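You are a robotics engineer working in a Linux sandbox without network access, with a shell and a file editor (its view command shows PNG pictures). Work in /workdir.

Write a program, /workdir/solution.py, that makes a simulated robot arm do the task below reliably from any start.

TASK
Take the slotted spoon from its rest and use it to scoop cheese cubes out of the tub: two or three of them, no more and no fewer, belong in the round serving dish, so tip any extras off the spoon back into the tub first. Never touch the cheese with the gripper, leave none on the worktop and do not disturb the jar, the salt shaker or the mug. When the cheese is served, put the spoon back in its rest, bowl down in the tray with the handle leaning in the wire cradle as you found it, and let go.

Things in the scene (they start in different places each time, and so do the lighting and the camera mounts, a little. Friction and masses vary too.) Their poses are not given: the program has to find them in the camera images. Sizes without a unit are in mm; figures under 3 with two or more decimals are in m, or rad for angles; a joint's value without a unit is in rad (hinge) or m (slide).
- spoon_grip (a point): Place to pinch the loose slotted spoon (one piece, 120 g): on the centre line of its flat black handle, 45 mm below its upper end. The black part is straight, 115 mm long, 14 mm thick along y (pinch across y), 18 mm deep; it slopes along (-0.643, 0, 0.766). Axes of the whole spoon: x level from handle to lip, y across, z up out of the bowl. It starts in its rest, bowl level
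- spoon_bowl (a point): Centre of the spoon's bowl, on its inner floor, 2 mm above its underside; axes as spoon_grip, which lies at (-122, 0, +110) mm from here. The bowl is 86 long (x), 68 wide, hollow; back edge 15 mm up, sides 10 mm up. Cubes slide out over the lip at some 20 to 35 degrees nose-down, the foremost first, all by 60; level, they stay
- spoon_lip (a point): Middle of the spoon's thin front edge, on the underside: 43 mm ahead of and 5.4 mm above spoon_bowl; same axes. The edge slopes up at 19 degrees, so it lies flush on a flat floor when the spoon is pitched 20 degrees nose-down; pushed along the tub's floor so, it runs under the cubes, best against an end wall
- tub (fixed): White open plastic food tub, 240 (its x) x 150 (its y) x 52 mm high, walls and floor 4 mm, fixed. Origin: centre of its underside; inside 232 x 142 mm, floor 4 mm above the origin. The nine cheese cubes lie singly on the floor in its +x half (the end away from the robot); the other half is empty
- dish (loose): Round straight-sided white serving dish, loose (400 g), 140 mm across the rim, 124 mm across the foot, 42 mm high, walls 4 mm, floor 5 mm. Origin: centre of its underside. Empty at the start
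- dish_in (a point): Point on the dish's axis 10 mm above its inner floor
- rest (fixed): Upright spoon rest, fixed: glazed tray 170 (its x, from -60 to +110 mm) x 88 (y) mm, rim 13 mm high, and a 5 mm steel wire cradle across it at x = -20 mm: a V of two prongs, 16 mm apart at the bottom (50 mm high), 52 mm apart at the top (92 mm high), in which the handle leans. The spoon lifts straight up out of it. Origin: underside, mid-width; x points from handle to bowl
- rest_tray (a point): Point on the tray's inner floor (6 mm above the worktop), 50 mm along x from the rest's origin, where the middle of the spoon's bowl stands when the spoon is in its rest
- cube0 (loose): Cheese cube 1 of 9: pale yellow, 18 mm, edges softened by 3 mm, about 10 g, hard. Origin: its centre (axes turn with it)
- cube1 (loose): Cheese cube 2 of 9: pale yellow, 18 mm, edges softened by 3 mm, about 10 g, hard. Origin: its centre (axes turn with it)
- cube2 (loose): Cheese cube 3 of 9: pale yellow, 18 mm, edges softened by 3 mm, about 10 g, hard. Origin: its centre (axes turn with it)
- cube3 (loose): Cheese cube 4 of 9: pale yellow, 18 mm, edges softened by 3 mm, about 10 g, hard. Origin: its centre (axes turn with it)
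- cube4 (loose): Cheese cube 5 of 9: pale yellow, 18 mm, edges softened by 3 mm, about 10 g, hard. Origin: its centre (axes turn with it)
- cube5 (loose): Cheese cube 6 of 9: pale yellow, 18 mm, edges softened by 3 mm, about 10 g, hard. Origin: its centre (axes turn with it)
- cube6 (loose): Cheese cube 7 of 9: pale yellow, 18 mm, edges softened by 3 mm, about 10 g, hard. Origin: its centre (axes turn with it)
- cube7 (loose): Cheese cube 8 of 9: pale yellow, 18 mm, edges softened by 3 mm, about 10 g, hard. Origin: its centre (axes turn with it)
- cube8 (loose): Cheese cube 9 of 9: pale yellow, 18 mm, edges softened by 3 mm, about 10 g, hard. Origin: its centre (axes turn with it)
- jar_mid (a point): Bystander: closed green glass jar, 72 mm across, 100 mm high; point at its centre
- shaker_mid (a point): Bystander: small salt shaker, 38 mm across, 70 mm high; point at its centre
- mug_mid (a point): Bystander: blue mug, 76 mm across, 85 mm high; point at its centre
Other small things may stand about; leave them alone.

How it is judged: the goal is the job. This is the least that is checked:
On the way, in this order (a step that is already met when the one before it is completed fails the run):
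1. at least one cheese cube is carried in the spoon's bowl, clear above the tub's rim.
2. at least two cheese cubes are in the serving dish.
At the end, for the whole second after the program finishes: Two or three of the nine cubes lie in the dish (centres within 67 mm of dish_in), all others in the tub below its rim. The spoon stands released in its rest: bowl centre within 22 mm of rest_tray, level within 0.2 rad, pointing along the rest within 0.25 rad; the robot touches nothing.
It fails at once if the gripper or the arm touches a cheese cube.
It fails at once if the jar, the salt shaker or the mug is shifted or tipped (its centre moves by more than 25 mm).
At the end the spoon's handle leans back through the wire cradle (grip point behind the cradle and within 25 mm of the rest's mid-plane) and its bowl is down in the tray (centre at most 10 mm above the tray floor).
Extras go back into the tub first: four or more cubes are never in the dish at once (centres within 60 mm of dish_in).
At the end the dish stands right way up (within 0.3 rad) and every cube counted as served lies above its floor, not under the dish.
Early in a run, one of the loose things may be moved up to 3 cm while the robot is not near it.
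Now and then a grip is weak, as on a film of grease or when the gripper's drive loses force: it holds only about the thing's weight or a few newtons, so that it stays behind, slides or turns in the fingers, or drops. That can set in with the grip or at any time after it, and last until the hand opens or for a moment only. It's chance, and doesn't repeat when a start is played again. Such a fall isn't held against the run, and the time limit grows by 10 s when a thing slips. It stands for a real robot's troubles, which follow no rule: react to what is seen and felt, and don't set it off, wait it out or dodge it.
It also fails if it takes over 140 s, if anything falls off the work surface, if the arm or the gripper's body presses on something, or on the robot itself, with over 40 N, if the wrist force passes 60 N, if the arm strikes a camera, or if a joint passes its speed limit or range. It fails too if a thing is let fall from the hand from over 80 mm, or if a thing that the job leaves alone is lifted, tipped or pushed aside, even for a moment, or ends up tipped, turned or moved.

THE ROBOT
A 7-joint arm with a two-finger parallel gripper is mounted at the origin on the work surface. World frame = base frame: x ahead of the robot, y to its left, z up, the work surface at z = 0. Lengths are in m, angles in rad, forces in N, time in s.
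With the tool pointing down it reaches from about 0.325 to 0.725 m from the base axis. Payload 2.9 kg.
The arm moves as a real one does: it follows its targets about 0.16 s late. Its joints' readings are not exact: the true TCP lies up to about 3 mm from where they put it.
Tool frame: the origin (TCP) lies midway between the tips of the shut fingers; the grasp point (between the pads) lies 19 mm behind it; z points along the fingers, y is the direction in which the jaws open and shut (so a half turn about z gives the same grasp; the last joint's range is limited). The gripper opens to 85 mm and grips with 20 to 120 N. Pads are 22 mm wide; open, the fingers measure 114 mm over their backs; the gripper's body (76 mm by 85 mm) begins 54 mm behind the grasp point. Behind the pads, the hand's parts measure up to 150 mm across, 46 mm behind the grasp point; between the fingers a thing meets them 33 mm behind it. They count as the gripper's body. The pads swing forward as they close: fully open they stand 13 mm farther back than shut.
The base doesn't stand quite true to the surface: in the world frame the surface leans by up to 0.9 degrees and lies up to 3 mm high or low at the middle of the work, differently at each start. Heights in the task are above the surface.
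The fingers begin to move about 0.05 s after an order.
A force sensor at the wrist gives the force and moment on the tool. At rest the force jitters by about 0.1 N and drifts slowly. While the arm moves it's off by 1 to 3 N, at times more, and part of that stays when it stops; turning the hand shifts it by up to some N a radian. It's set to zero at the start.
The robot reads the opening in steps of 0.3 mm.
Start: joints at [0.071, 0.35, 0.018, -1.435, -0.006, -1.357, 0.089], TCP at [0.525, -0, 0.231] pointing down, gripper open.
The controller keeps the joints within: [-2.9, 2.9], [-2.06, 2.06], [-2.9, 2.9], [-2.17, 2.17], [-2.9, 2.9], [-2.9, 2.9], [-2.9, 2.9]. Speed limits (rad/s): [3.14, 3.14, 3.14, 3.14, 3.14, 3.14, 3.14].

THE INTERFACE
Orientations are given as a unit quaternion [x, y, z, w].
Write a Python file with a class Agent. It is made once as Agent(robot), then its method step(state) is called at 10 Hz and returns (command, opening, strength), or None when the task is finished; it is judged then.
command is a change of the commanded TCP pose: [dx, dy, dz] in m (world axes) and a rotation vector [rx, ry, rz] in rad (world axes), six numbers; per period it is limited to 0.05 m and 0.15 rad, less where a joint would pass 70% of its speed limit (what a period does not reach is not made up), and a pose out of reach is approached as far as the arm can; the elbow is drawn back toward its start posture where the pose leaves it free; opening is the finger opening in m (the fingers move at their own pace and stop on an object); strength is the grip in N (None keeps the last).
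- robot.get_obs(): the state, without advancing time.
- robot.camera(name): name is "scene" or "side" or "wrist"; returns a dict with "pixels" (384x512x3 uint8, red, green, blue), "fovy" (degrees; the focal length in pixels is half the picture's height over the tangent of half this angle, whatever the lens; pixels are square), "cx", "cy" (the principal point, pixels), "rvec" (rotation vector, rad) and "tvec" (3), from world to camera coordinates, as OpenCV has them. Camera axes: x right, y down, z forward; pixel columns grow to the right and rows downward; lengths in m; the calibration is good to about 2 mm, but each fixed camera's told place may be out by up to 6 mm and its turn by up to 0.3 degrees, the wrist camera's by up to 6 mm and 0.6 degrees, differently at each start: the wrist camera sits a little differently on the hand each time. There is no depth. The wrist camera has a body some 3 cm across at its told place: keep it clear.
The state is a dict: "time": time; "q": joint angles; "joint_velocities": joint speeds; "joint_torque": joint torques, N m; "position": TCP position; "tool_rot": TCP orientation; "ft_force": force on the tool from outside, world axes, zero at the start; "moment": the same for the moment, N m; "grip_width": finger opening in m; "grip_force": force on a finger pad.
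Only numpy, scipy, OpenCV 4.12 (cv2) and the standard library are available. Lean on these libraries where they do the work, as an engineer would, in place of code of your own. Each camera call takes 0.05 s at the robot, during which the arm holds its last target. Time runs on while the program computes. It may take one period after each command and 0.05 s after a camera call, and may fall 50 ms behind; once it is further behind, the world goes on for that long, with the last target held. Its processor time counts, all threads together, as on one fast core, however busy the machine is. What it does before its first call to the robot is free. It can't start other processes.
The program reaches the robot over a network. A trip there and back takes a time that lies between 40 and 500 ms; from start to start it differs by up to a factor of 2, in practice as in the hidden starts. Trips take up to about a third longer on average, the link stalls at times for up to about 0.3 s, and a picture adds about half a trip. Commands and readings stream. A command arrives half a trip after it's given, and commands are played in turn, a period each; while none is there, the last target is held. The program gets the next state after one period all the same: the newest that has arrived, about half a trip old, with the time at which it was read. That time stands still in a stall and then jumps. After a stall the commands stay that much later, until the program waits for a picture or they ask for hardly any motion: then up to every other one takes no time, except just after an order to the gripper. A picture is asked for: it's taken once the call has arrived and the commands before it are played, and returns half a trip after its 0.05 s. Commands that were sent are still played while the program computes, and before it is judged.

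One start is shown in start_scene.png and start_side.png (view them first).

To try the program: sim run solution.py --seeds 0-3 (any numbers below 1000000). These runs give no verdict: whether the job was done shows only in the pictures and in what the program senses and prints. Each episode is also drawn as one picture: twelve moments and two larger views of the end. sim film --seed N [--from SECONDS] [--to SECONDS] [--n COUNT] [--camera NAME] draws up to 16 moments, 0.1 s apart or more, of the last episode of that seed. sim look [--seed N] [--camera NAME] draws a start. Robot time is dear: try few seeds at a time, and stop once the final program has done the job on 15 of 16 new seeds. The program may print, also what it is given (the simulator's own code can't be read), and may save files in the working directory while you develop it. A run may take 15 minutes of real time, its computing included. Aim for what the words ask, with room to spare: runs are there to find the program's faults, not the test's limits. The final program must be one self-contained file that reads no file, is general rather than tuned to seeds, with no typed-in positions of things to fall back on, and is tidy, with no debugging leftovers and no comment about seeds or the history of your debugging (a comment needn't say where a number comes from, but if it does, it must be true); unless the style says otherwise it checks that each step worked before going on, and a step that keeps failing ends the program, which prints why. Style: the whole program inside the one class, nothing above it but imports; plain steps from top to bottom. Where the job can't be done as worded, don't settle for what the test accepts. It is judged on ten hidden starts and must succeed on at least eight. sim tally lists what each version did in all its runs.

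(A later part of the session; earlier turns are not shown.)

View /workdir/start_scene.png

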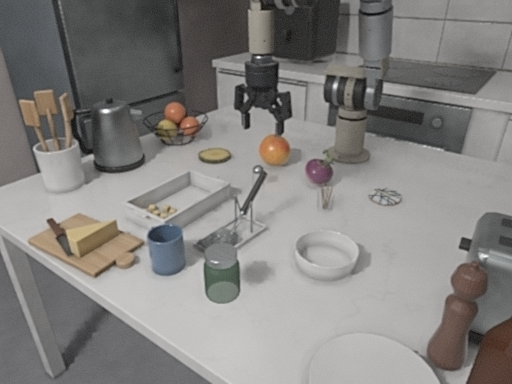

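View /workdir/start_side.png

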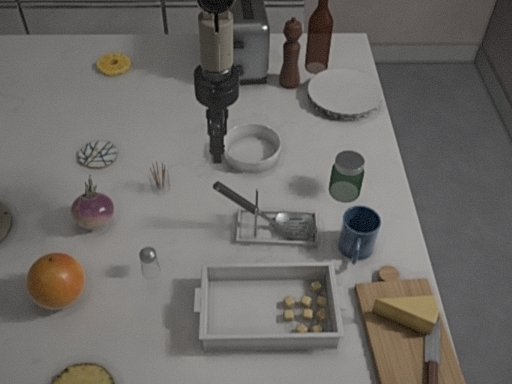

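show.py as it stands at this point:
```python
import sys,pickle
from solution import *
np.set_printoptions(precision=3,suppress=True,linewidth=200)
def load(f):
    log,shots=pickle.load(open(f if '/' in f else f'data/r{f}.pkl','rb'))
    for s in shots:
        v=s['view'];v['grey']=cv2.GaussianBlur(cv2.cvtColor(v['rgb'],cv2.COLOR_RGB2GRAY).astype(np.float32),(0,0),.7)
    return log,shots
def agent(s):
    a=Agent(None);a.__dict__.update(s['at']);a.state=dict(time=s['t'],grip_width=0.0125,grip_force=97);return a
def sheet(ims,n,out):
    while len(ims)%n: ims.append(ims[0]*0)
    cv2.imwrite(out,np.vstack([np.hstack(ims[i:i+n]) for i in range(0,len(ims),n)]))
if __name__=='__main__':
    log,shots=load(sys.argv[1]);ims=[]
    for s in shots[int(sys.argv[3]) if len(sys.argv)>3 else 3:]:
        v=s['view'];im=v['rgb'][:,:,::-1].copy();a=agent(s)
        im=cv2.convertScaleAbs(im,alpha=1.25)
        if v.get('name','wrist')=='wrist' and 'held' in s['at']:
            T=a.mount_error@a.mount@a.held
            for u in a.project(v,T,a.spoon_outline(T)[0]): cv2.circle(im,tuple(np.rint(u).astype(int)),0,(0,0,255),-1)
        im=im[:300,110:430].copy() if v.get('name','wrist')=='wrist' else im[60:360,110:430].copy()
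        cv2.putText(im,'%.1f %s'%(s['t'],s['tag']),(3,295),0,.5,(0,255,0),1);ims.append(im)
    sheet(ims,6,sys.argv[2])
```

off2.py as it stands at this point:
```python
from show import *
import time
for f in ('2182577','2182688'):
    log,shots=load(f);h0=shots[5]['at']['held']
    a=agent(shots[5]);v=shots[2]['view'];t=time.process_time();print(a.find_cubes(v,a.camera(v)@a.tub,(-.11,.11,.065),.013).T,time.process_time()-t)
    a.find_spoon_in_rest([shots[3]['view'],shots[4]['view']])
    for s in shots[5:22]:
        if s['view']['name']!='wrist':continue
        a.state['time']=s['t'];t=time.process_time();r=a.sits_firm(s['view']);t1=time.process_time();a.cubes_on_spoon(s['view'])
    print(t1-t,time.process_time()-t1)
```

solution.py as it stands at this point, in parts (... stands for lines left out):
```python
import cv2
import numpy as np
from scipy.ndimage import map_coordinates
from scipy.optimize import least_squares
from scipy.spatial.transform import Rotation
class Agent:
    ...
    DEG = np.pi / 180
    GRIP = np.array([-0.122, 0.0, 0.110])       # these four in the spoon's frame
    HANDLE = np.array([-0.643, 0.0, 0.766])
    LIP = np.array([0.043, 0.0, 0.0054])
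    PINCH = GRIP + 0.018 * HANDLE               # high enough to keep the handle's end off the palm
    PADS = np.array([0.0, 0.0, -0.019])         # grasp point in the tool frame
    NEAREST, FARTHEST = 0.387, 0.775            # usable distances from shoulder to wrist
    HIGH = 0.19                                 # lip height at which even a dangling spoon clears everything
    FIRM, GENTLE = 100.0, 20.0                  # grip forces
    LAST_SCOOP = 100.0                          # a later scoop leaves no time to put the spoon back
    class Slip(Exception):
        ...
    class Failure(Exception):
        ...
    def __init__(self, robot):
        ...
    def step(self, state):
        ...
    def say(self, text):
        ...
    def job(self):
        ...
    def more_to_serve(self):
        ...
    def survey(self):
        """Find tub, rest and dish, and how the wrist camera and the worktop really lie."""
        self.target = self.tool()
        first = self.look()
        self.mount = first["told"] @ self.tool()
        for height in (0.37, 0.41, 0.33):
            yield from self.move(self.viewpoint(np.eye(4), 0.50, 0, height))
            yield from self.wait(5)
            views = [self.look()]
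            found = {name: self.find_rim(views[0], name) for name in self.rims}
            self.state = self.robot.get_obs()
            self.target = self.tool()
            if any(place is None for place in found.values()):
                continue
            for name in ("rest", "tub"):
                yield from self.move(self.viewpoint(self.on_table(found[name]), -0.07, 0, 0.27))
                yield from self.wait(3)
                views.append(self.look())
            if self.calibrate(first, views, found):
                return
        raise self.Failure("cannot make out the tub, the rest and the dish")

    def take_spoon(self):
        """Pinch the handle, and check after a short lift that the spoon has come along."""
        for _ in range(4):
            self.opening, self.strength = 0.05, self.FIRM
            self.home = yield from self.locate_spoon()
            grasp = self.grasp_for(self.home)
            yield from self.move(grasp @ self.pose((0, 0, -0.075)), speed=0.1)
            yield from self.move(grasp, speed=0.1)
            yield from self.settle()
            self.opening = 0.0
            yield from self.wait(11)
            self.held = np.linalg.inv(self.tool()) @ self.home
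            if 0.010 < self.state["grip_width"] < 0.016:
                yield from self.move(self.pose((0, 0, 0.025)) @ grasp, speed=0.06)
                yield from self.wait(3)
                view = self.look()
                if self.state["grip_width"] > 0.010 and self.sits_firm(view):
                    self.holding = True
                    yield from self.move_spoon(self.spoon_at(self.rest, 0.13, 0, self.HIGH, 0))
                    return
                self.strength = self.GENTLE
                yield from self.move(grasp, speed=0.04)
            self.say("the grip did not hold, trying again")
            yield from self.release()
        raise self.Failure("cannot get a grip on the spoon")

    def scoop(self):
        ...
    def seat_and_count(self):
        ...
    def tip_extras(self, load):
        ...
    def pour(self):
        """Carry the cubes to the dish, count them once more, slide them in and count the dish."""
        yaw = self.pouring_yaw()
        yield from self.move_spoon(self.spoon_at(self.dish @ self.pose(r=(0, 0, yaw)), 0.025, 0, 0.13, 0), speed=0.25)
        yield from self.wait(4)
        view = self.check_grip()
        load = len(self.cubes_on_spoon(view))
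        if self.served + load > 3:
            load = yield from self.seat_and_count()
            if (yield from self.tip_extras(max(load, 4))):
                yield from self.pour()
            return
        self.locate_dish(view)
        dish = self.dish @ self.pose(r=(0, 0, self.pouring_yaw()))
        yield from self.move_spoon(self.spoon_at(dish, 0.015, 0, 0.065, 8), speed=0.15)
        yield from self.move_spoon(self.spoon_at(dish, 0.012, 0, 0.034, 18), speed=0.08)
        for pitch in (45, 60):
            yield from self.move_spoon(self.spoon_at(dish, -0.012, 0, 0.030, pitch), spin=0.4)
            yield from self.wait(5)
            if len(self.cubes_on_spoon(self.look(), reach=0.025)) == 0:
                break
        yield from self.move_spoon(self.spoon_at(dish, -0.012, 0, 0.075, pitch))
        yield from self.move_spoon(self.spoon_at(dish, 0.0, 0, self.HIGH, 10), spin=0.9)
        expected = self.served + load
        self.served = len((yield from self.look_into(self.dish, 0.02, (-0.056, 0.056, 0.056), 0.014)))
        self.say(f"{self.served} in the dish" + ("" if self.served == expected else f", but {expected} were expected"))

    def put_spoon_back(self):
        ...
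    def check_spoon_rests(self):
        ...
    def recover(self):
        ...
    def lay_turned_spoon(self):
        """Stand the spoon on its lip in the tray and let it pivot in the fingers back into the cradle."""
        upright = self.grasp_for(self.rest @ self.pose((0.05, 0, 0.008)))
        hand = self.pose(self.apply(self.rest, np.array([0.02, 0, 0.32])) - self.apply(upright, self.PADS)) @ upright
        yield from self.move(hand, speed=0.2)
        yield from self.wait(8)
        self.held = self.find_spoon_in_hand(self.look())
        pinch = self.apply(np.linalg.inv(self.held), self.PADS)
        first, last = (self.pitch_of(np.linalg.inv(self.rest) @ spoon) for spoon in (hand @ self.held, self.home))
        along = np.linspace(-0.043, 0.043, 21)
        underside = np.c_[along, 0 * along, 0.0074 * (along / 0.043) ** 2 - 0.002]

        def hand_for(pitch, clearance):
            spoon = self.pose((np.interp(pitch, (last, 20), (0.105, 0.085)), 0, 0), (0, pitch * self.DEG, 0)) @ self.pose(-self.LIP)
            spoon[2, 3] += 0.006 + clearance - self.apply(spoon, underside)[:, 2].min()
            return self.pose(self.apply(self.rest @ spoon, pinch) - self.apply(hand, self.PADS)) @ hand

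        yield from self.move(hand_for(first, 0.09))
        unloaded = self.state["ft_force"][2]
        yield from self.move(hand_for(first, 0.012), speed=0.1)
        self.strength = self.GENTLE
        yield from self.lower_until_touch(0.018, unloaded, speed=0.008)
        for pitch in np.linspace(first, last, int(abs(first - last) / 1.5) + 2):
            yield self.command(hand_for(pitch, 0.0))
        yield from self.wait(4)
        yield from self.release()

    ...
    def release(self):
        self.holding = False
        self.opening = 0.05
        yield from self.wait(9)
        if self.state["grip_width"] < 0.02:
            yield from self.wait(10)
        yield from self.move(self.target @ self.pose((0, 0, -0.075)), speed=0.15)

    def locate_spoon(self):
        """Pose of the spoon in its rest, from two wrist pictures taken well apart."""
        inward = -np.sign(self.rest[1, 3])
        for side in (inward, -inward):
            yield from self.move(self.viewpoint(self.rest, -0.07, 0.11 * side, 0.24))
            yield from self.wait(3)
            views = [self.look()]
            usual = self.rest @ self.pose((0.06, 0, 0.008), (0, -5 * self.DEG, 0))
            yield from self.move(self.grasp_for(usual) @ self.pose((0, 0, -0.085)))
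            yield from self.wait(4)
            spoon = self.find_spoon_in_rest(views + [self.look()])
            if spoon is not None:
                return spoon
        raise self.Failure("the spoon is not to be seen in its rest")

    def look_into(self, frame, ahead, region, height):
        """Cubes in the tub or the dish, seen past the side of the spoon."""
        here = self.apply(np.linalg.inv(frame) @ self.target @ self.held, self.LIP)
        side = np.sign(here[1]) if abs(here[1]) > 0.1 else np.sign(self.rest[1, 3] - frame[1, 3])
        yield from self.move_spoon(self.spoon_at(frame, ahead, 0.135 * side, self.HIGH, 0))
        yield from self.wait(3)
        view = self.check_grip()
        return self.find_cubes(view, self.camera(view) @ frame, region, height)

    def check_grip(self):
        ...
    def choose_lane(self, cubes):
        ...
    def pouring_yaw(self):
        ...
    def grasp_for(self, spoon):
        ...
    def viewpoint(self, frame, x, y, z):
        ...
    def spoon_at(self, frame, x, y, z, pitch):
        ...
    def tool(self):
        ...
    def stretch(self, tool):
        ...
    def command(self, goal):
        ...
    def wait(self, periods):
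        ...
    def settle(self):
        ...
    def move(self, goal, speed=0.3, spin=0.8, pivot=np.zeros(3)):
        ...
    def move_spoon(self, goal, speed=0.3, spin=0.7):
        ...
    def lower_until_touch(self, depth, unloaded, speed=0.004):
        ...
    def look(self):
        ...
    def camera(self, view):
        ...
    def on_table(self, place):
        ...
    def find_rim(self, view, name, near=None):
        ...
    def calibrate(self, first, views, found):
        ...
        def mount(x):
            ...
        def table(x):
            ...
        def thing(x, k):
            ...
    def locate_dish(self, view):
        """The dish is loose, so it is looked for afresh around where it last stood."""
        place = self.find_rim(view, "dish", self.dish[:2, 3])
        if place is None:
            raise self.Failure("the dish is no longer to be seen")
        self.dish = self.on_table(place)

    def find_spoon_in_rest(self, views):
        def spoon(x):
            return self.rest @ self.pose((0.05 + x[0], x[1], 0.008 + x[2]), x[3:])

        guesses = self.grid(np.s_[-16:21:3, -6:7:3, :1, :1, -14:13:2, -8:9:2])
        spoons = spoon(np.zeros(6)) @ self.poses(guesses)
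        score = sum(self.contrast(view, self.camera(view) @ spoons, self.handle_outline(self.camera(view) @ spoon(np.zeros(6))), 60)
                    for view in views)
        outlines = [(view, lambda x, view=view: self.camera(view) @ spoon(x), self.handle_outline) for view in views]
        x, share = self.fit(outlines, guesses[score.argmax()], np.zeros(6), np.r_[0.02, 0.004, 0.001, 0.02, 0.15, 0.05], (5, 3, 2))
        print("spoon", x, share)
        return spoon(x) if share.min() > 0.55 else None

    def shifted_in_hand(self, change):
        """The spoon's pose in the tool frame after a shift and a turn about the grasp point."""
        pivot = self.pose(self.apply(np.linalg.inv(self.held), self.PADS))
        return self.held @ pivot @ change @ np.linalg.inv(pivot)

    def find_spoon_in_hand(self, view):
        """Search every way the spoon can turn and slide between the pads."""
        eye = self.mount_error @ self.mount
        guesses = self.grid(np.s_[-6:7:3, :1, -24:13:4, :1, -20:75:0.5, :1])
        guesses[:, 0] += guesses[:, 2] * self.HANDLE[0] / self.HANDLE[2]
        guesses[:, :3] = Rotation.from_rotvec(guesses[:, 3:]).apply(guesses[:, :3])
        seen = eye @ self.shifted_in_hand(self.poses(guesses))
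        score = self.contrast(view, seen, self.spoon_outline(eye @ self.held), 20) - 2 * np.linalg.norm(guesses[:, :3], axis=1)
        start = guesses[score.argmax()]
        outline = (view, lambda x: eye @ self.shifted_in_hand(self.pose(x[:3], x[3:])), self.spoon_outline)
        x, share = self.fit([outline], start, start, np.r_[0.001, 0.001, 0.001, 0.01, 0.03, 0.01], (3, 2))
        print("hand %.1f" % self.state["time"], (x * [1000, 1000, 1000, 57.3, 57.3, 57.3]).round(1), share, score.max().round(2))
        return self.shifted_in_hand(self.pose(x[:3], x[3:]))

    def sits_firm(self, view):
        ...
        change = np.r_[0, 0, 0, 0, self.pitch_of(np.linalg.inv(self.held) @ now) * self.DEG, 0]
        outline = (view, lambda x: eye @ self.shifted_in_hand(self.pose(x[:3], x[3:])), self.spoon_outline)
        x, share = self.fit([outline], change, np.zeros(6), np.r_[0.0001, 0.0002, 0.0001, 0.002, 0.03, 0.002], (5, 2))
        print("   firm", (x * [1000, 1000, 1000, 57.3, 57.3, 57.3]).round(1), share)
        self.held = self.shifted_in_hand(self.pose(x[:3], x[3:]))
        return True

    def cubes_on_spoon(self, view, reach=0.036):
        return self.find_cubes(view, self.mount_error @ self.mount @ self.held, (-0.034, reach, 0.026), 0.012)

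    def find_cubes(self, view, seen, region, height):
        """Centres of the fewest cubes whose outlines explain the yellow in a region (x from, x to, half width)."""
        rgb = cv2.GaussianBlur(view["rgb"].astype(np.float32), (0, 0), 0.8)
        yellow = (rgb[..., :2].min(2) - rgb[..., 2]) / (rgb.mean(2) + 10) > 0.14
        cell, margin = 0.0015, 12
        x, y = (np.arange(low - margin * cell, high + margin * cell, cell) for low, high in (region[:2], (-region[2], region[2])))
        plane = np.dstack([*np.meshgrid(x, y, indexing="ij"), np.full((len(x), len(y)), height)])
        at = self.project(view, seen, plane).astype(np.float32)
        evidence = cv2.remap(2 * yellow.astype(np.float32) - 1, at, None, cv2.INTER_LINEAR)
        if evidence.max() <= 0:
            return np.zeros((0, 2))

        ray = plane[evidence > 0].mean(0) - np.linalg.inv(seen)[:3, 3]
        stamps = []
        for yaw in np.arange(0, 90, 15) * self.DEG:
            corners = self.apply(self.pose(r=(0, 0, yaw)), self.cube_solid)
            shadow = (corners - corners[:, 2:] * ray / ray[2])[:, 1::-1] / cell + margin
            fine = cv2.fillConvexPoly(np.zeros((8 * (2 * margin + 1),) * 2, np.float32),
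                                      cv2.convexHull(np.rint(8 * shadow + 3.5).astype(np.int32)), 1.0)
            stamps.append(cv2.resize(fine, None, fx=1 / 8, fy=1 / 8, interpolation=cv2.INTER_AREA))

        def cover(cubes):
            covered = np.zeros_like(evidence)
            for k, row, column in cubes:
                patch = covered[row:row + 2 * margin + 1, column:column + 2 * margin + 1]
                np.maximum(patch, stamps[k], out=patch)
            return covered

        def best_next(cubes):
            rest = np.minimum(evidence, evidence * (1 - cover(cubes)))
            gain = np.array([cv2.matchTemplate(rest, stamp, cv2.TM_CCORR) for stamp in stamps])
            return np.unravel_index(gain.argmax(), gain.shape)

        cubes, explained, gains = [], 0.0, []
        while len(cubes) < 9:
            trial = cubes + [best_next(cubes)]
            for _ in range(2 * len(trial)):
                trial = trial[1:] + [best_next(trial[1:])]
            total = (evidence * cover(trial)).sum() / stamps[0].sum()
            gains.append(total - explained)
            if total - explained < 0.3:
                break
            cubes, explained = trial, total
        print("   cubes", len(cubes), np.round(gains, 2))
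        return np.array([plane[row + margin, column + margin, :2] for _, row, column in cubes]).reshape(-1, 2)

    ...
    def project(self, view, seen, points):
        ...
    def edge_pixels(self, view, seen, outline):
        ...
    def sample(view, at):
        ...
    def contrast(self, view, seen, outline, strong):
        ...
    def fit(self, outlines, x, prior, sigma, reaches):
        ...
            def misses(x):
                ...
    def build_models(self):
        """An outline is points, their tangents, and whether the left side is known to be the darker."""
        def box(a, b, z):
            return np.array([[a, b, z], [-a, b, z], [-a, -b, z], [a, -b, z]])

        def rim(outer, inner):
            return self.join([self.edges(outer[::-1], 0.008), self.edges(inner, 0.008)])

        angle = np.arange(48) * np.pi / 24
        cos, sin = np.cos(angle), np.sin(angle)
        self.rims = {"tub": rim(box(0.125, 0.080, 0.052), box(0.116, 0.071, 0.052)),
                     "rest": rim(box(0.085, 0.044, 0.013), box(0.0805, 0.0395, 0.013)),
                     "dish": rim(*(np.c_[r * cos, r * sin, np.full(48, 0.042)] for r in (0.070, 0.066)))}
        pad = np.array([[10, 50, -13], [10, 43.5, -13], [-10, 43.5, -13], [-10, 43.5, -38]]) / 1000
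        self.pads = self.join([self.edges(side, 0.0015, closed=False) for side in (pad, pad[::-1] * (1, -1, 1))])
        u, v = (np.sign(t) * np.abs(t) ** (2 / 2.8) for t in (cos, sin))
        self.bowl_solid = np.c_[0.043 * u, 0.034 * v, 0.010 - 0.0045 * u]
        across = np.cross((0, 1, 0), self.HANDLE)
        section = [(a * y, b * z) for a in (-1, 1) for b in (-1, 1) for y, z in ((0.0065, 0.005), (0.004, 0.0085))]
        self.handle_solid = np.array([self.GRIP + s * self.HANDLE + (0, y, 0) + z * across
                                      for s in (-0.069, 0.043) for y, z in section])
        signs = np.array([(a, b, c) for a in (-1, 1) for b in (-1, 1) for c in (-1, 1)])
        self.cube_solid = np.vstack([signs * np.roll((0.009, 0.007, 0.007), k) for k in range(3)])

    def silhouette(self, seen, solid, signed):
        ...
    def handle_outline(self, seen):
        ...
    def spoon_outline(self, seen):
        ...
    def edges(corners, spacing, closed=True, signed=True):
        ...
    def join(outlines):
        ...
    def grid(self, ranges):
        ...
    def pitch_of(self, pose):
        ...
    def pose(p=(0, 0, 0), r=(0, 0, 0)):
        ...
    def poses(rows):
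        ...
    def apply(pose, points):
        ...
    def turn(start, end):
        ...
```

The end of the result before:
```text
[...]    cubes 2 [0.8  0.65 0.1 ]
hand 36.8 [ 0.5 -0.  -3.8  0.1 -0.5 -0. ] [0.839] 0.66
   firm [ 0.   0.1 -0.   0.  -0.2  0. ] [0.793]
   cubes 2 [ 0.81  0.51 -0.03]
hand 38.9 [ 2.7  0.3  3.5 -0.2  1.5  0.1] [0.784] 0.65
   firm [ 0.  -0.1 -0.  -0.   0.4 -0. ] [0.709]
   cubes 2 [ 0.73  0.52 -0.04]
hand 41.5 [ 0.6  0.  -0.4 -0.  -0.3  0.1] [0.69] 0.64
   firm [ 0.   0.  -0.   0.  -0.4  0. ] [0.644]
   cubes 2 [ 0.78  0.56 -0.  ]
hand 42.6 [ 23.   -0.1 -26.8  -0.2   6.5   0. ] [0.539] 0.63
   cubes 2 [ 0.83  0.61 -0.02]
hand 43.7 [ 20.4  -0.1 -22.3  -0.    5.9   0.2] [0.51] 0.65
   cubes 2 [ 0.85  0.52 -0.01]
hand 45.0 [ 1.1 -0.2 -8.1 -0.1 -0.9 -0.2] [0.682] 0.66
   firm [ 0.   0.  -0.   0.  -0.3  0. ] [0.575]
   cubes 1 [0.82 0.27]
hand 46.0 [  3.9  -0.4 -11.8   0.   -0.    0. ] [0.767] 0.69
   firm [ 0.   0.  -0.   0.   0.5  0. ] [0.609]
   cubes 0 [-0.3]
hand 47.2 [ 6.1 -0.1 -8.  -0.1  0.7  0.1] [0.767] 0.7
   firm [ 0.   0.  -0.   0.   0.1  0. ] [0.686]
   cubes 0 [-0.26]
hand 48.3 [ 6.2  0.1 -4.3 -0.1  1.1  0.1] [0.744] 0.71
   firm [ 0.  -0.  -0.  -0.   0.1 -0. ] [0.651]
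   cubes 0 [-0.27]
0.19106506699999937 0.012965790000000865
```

```bash
cd /workdir; python3 - <<'E'
s=open('solution.py').read()
def sub(a,b,new):
    global s
    i=s.index(a);j=s.index(b,i);s=s[:i]+new+s[j:]
sub("    def find_spoon_in_rest(","    def shifted_in_hand(",'''    def find_spoon_in_rest(self, view):
        """Fit the black handle; leaning in the cradle, the spoon lifts its nose as it slides forward."""
        def lying(rows):
            return self.rest @ self.poses(rows + (0.05, 0, 0.008, 0, 0, 0) + np.outer(rows[:, 0], (0, 0, 0, 0, -8.2, 0)))

        eye = self.camera(view)
        guesses = self.grid(np.s_[-14:21:1, -6:7:2, :1, :1, :1, -8:9:1])
        score = self.contrast(view, eye @ lying(guesses), self.handle_outline(eye @ lying(np.zeros((1, 6)))[0]), 60)
        outline = (view, lambda x: eye @ lying(x[None])[0], self.handle_outline)
        x, share = self.fit([outline], guesses[score.argmax()], np.zeros(6), np.r_[0.02, 0.003, 0.001, 0.01, 0.008, 0.04], (5, 3, 2))
        print("spoon", x, share)
        return lying(x[None])[0] if share[0] > 0.6 else None

''')
sub("    def find_spoon_in_hand(","    def cubes_on_spoon(",'''    def handle_reading(self, view):
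        """Turn in the fingers, in degrees, that puts the black handle's lower end where it is seen; None if it is not."""
        turns = self.grid(np.s_[:1, :1, :1, :1, -9:9:0.1, :1])
        end = self.GRIP - 0.069 * self.HANDLE + 0.007 * np.cross((0, 1, 0), self.HANDLE) + np.outer(np.arange(-5, 6), (0, 0.001, 0))
        at = self.project(view, self.mount_error @ self.mount @ self.shifted_in_hand(self.poses(turns)), end)
        beyond, on = (np.mean([self.sample(view, at + (0, way * rows)) for rows in (1, 2, 4)], axis=(0, 2)) for way in (-1, 1))
        k = np.argmax(beyond / (on + 10))
        print("hand %.1f" % self.state["time"], round(turns[k, 4] / self.DEG - self.reading, 1), round(beyond[k]), round(on[k]))
        return turns[k, 4] / self.DEG if beyond[k] > 1.25 * on[k] else None

    def sits_firm(self, view):
        """Whether the spoon is still where it was in the hand; a small turn is taken into its pose."""
        reading = self.handle_reading(view)
        if reading is None or abs(reading - self.reading) > 4.5:
            return False
        self.held = self.shifted_in_hand(self.pose(r=(0, (reading - self.reading) * self.DEG, 0)))
        return True

    def fit_spoon_in_hand(self, view, guesses, sigma):
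        """Correct the spoon's pose in the hand from its whole outline, trying the likeliest guesses."""
        eye = self.mount_error @ self.mount
        score = self.contrast(view, eye @ self.shifted_in_hand(self.poses(guesses)), self.spoon_outline(eye @ self.held), 30)
        outline = (view, lambda x: eye @ self.shifted_in_hand(self.pose(x[:3], x[3:])), self.spoon_outline)
        fits = [self.fit([outline], guess, guess, sigma, (3, 2)) for guess in guesses[np.argsort(-score)[:1 + len(guesses) // 2000]]]
        x, share = max(fits, key=lambda fit: fit[1][0])
        print("   refit", (x * [1000, 1000, 1000, 57.3, 57.3, 57.3]).round(1), share)
        self.held = self.shifted_in_hand(self.pose(x[:3], x[3:]))
        return share[0]

    def refine_hold(self, view):
        guesses = self.grid(np.s_[-2:3, :1, :1, :1, -2.5:2.6:0.25, :1])
        self.fit_spoon_in_hand(view, guesses, np.r_[0.0005, 0.0005, 0.0002, 0.005, 0.01, 0.005])
        self.reading = self.handle_reading(view) or 0.0

    def find_turned_spoon(self, view):
        """Search every way the spoon can turn and slide between the pads."""
        guesses = self.grid(np.s_[-4:5:4, :1, -20:13:4, :1, -20:75:0.4, :1])
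        guesses[:, 0] += guesses[:, 2] * self.HANDLE[0] / self.HANDLE[2]
        guesses[:, :3] = Rotation.from_rotvec(guesses[:, 3:]).apply(guesses[:, :3])
        if self.fit_spoon_in_hand(view, guesses, np.r_[0.003, 0.001, 0.003, 0.01, 0.03, 0.01]) < 0.35:
            raise self.Failure("cannot see how the spoon hangs in the fingers")

''')
sub("    def locate_spoon(","    def look_into(",'''    def locate_spoon(self):
        """Pose of the spoon in its rest, seen from just above the handle."""
        usual = self.rest @ self.pose((0.062, 0, 0.008), (0, -6 * self.DEG, 0))
        for aside in (0, 0.04, -0.04):
            yield from self.move(self.grasp_for(usual) @ self.pose((0, aside, -0.085)))
            yield from self.wait(5)
            spoon = self.find_spoon_in_rest(self.look())
            if spoon is not None:
                return spoon
        raise self.Failure("the spoon is not to be seen in its rest")

''')
s=s.replace("        self.held = self.find_spoon_in_hand(self.look())\n","        self.find_turned_spoon(self.look())\n")
s=s.replace("            self.held = np.linalg.inv(self.tool()) @ self.home\n","            self.held, self.reading = np.linalg.inv(self.tool()) @ self.home, 0.0\n")
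s=s.replace("""        view = self.check_grip()
        return self.find_cubes(""","""        view = self.check_grip()
        self.refine_hold(view)
        return self.find_cubes(""")
s=s.replace('for name in ("rest", "tub"):','for name in ("tub", "rest"):')
open('solution.py','w').write(s)
E
cat > off2.py <<'E'
from show import *
import time
ims=[]
for f in ('2182577','2182688'):
    log,shots=load(f);h0=shots[5]['at']['held']
    a=agent(shots[5]);a.reading=0
    a.find_spoon_in_rest(shots[4]['view'])
    for k,s in enumerate(shots[5:22]):
        if s['view']['name']!='wrist':continue
        a.state['time']=s['t'];r=a.sits_firm(s['view'])
        if k in (0,1,14,15):
            h,rd=a.held,a.reading;a.refine_hold(s['view'])
            if k: a.held,a.reading=h,rd
    a.held=h0;a.find_turned_spoon(shots[5]['view'])
    for v,T,reg,h in ((shots[2]['view'],a.camera(shots[2]['view'])@a.tub,(-.11,.11,.065),.013),(shots[13]['view'],a.mount_error@a.mount@a.held,(-.034,.036,.026),.012)):
        c=a.find_cubes(v,T,reg,h);uv=a.project(v,T,np.c_[c,np.full(len(c),h)]);m=uv.mean(0)
        M=np.array([[5,0,300-5*m[0]],[0,5,250-5*m[1]]]);im=cv2.warpAffine(v['rgb'][:,:,::-1],M,(600,500),flags=cv2.INTER_CUBIC)
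        rgb=cv2.GaussianBlur(v["rgb"].astype(np.float32),(0,0),0.8);y=cv2.warpAffine((rgb[...,:2].min(2)-rgb[...,2])/(rgb.mean(2)+10),M,(600,500))>.14
        cv2.drawContours(im,cv2.findContours(y.astype(np.uint8),1,1)[0],-1,(0,255,0),1)
        for p in c:
            q=a.project(v,T,a.cube_solid+[*p,h]);cv2.polylines(im,[cv2.convexHull((np.c_[q,np.ones(len(q))]@M.T).astype(np.int32))],True,(0,0,255),1)
        ims.append(im)
sheet(ims,2,'a.png')
E
OMP_NUM_THREADS=1 OPENBLAS_NUM_THREADS=1 python3 off2.py
```

View /workdir/a.png

```text
spoon [ 0.017 -0.002 -0.    -0.003 -0.003 -0.002] [0.94]
hand 15.9 -1.0 105 56
   refit [ 2.1  0.1 -0.  -0.1  0.6 -0.1] [0.682]
hand 15.9 1.1 105 56
hand 20.6 -0.4 101 60
   refit [-1.9  0.1 -0.   0.  -0.5  0.1] [0.736]
hand 20.6 -1.1 101 60
hand 27.2 -0.6 90 55
hand 28.4 0.0 90 54
hand 29.7 0.0 90 52
hand 31.3 0.1 90 53
hand 33.8 0.9 96 57
hand 35.6 0.0 105 59
hand 38.0 0.0 96 57
hand 39.1 0.0 95 56
hand 40.2 0.0 96 56
hand 41.2 -0.1 99 58
hand 42.3 0.1 103 57
   refit [ 0.1  0.2 -0.   0.   0.1  0.1] [0.659]
hand 42.3 0.0 103 57
hand 43.4 0.0 101 58
   refit [ 2.   0.1 -0.   0.   0.6  0.1] [0.648]
hand 43.4 1.0 102 58
hand 44.4 0.0 103 58
   refit [ 1.9 -0.1 -8.1 -0.2 -1.5 -0.1] [0.795]
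   cubes 9 [0.94 0.93 0.86 0.8  0.78 0.72 0.66 0.61 0.57]
   cubes 3 [ 0.83  0.71  0.59 -0.  ]
spoon [ 0.015 -0.001 -0.    -0.004 -0.005  0.003] [0.88]
hand 17.8 -1.5 124 71
   refit [ 2.   0.1 -0.  -0.1  1.8 -0. ] [0.693]
hand 17.8 -0.1 124 71
hand 22.1 0.0 106 65
   refit [ 0. -0. -0. -0.  0.  0.] [0.727]
hand 22.1 0.0 106 65
hand 29.8 -0.9 104 61
hand 31.1 0.0 104 60
hand 32.4 0.0 100 58
hand 34.2 0.0 98 59
hand 36.8 1.0 109 64
hand 38.9 -0.1 121 67
hand 41.5 0.0 110 61
hand 42.6 0.0 109 61
hand 43.7 0.0 106 61
hand 45.0 0.0 104 62
hand 46.0 0.1 109 61
   refit [-0.   0.  -0.  -0.   0.1  0. ] [0.682]
hand 46.0 -0.1 109 61
hand 47.2 0.0 110 60
   refit [ 0.   0.  -0.  -0.   0.1  0. ] [0.716]
hand 47.2 -0.1 110 60
hand 48.3 0.0 110 61
   refit [ 1.9 -0.3 -7.   0.1 -1.  -0.1] [0.773]
   cubes 9 [0.9  0.87 0.83 0.77 0.72 0.69 0.59 0.59 0.49]
   cubes 2 [ 0.76  0.58 -0.02]
```

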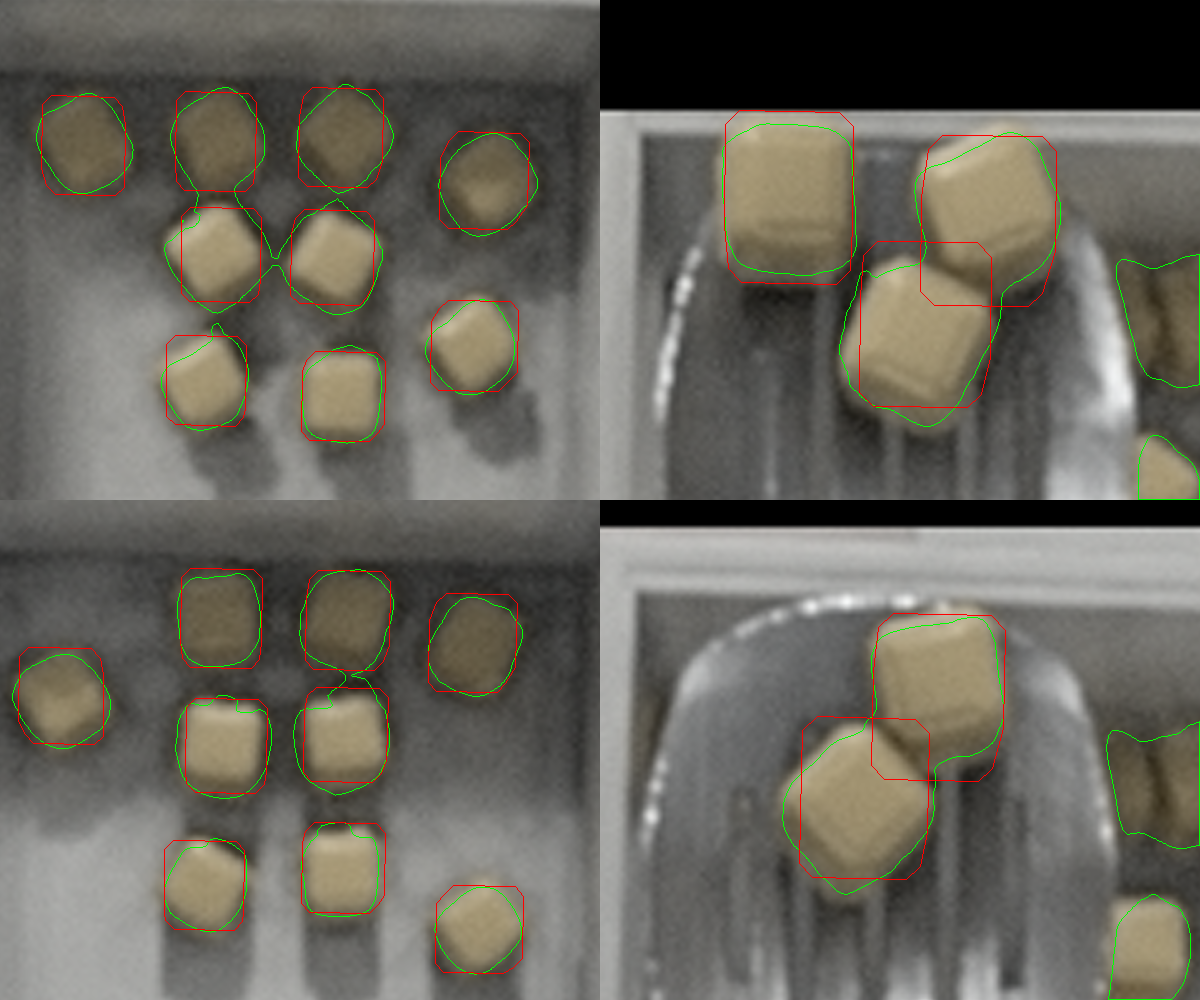

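```bash
cd /workdir; sed -i 's/np.roll((0.009, 0.007, 0.007), k)/np.roll((0.0086, 0.0062, 0.0062), k)/; s/+ 10) > 0.14/+ 10) > 0.135/; s/np.s_\[-2:3, :1, :1, :1, -2.5:2.6:0.25, :1\]/np.s_[:1, :1, :1, :1, -3:3.1:0.2, :1]/' solution.py; cat solution.py hook.py > dev.py; sim run dev.py --seeds 1-4
```

```text
seed 1: ran (58.53 s, 0.71 s of it while the program computed)
  peaks (forces smoothed over 0.04 s; joint_speed as a share of its limit): {'wrist_N': 17.54, 'joint_speed': 0.39}
  printed:
    tub 0.55 [ 0.576  -0.212   0.2793]
    rest 0.65 [0.616 0.242 0.   ]
    dish 0.56 [ 0.592 -0.006  0.   ]
    cal [-0.0019  0.0021  0.0011 -0.0051 -0.0123  0.0102 -0.0005  0.0008  0.0053  0.5839 -0.2217  0.2763  0.6179  0.2346  0.0213] [0.9265 0.8163 0.6928 0.     0.8468 0.     0.9113]
    spoon [ 0.013  -0.001  -0.0004 -0.0008 -0.0055 -0.011 ] [1.]
    hand 15.8 -0.7 105 69
    hand 19.6 -0.1 104 71
       refit [ 0.1  0.1 -0.   0.1  0.3  0. ] [0.7841]
    hand 19.6 -0.2 104 71
       cubes 9 [0.95 0.92 0.91 0.9  0.87 0.86 0.85 0.78 0.64]
    lane (np.float64(0.8096038275010424), np.float64(0.019000000000000003), np.float64(0.016000000000000146)) [[ 0.1     0.073   0.0985  0.1     0.0535  0.0745  0.043   0.0865  0.04  ]
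     [-0.0155 -0.0155 -0.0485  0.013  -0.047   0.013  -0.017   0.049   0.013 ]]
    hand 22.6 0.0 118 77
    hand 33.8 0.1 121 83
       cubes 3 [0.95 0.85 0.53 0.01]
     33.8 s: 3 on the spoon
    hand 36.5 -0.1 109 71
       cubes 3 [0.96 0.87 0.51 0.  ]
    dish 0.49 [ 0.622 -0.022  0.   ]
    hand 46.5 0.1 105 71
       refit [ 0.1 -0.1 -0.  -0.   0.1  0. ] [0.7614]
    hand 46.5 0.0 106 71
       cubes 3 [ 0.54  0.54  0.34 -0.06]
     46.5 s: 3 in the dish
    hand 49.3 0.0 103 68
    spoon [ 0.0132 -0.0013 -0.0004 -0.0052 -0.0022 -0.0106] [0.963]
     56.1 s: done: 3 cubes served, spoon back in its rest
    saved /workdir/data/r2190468.pkl 56.1
seed 2: ran (57.07 s, 0.76 s of it while the program computed)
  peaks (forces smoothed over 0.04 s; joint_speed as a share of its limit): {'wrist_N': 12.65, 'joint_speed': 0.71}
  printed:
    tub 0.69 [ 0.578   0.214  -0.2443]
    rest 0.7 [ 0.6     0.002  -0.1396]
    dish 0.43 [ 0.606 -0.2    0.   ]
    cal [ 0.0036  0.005   0.0025  0.0045 -0.0127  0.0209 -0.0018  0.0006  0.0033  0.5755  0.2141 -0.234   0.6023  0.0016 -0.1329] [0.9265 0.8316 0.8684 0.8667 0.9758 0.9274 0.9758]
    spoon [ 0.0149 -0.0015 -0.0004 -0.0051 -0.0058  0.0013] [0.8846]
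    hand 13.8 -0.2 116 70
    hand 16.5 -0.1 111 64
       refit [ 0.  -0.1 -0.  -0.1  0.4 -0. ] [0.6744]
    hand 16.5 -0.3 111 64
       cubes 9 [0.96 0.94 0.89 0.88 0.87 0.81 0.62 0.56 0.5 ]
    lane (np.float64(0.7963525967226553), np.float64(0.021000000000000005), np.float64(0.014500000000000145)) [[ 0.0715  0.07    0.0985  0.079   0.0985  0.0925  0.0415  0.0385  0.0295]
     [-0.014   0.013  -0.014   0.0505  0.0145 -0.044  -0.014   0.016  -0.0455]]
    hand 19.3 0.0 106 62
    hand 31.1 0.0 125 69
       cubes 3 [1.02 0.81 0.82 0.06]
     31.1 s: 3 on the spoon
    hand 34.8 0.0 119 62
       cubes 3 [1.02 0.75 0.72 0.03]
    dish 0.5 [ 0.616 -0.202  0.   ]
       cubes 0 [-1.]
    hand 44.0 0.0 116 67
       refit [ 0.   0.  -0.  -0.  -0.3  0. ] [0.7586]
    hand 44.0 0.4 115 66
       cubes 3 [0.96 0.91 0.77 0.07]
     44.0 s: 3 in the dish
    hand 46.4 0.0 127 70
    spoon [ 0.0071 -0.0013 -0.      0.     -0.0008  0.0088] [0.125]
    spoon [ 0.0071  0.0058  0.0001 -0.0073  0.0006 -0.1354] [0.3393]
    spoon [ 0.0059 -0.0009  0.0001  0.0009  0.0014  0.0156] [0.125]
     55.0 s: stopped: the spoon is not to be seen in its rest
    saved /workdir/data/r2190515.pkl 54.9833
seed 3: ran (60.78 s, 0.78 s of it while the program computed)
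  peaks (forces smoothed over 0.04 s; joint_speed as a share of its limit): {'wrist_N': 16.41, 'joint_speed': 0.69}
  printed:
    tub 0.42 [ 0.566  -0.214   0.0349]
    rest 0.47 [0.594 0.22  0.   ]
    dish 0.51 [ 0.606 -0.006  0.   ]
    cal [ 0.0033  0.0007 -0.0017 -0.0007 -0.0186  0.0111 -0.0038  0.004  -0.0037  0.5695 -0.2223  0.0519  0.5914  0.2124  0.0121] [0.8824 0.5714 0.5115 0.     0.7177 0.     0.9274]
    spoon [ 0.0132 -0.0013 -0.0004 -0.0051 -0.0084 -0.008 ] [0.8519]
    hand 14.5 -0.6 96 59
    hand 18.1 0.0 105 56
       refit [ 0.1  0.1 -0.   0.   0.1 -0. ] [0.7045]
    hand 18.1 -0.1 106 57
       cubes 9 [0.99 0.98 0.96 0.95 0.94 0.87 0.83 0.83 0.65]
    lane (np.float64(0.8990205429883898), np.float64(0.021000000000000005), np.float64(0.017500000000000147)) [[ 0.073   0.0715  0.0955  0.1015  0.1015  0.0445  0.04    0.0415  0.094 ]
     [ 0.0115 -0.0155 -0.0485 -0.0155  0.0115 -0.017  -0.0515  0.0145  0.0535]]
    hand 21.0 -0.3 99 60
    hand 32.5 0.4 115 59
       cubes 3 [1.03 0.88 0.76 0.05]
     32.5 s: 3 on the spoon
    hand 36.0 0.0 87 55
       cubes 3 [1.03 0.85 0.74 0.06]
    dish 0.49 [ 0.624 -0.02   0.   ]
    hand 49.3 -0.1 107 55
       refit [ 0.1 -0.1 -0.   0.   0.2  0. ] [0.7955]
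    hand 49.3 -0.1 107 55
       cubes 3 [1.   0.97 0.92 0.16]
     49.3 s: 3 in the dish
    hand 51.9 0.1 100 53
    spoon [ 0.0132 -0.001  -0.0003 -0.0036 -0.0087 -0.0057] [0.9107]
     58.5 s: done: 3 cubes served, spoon back in its rest
    saved /workdir/data/r2190562.pkl 58.55
seed 4: ran (55.03 s, 0.77 s of it while the program computed)
  peaks (forces smoothed over 0.04 s; joint_speed as a share of its limit): {'wrist_N': 48.8, 'joint_speed': 0.7}
  printed:
    tub 0.51 [ 0.622   0.224  -0.2443]
    rest 0.6 [0.64  0.006 0.   ]
    dish 0.4 [ 0.602 -0.216  0.   ]
    cal [ 0.0031 -0.0017  0.0049  0.0045 -0.0181  0.0099  0.0013 -0.0111  0.0101  0.6155  0.2204 -0.2447  0.6374  0.0007  0.0001] [0.8971 0.6615 0.6923 0.6813 0.9435 0.8387 0.9435]
    spoon [ 0.0137 -0.0014 -0.0001 -0.0021  0.0026 -0.0084] [0.9821]
    hand 13.5 -1.2 116 77
    hand 16.0 0.0 126 79
       refit [ 0.1  0.1 -0.   0.   0.8 -0. ] [0.7111]
    hand 16.0 -0.7 127 79
       cubes 9 [0.96 0.87 0.85 0.79 0.77 0.65 0.57 0.56 0.53]
    lane (np.float64(0.6533222955039848), np.float64(0.017), np.float64(0.013000000000000143)) [[ 0.07    0.07    0.073   0.097   0.097   0.0385  0.0955  0.037   0.0385]
     [ 0.013  -0.014   0.0445  0.013  -0.0155  0.0145 -0.0545 -0.0155 -0.0455]]
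    hand 18.9 0.0 104 70
    hand 30.1 0.1 129 82
       cubes 3 [0.84 0.73 0.49 0.  ]
     30.1 s: 3 on the spoon
    hand 33.7 -0.1 114 71
       cubes 3 [ 0.86  0.77  0.46 -0.03]
    dish 0.41 [ 0.62  -0.232  0.   ]
       cubes 0 [-1.]
    hand 42.7 0.0 124 78
       refit [ 0.1 -0.  -0.   0.   0.2 -0. ] [0.7]
    hand 42.7 -0.1 124 78
       cubes 2 [0.85 0.53 0.27]
     42.7 s: 2 in the dish, but 3 were expected
    hand 45.3 0.0 129 83
    spoon [ 0.0125  0.0015 -0.     -0.0032 -0.0008 -0.0538] [0.1607]
    spoon [-0.0263 -0.0009 -0.0001 -0.0076 -0.0038 -0.0838] [0.5536]
    spoon [ 0.0147 -0.0006 -0.     -0.002  -0.0018 -0.0268] [0.2321]
     53.1 s: stopped: the spoon is not to be seen in its rest
    saved /workdir/data/r2190476.pkl 53.075
seed 1 drawn, picture: /workdir/pics/film_9_1.png
seed 2 drawn, picture: /workdir/pics/film_9_2.png
seed 3 drawn, picture: /workdir/pics/film_9_3.png
seed 4 drawn, picture: /workdir/pics/film_9_4.png
4 run
```

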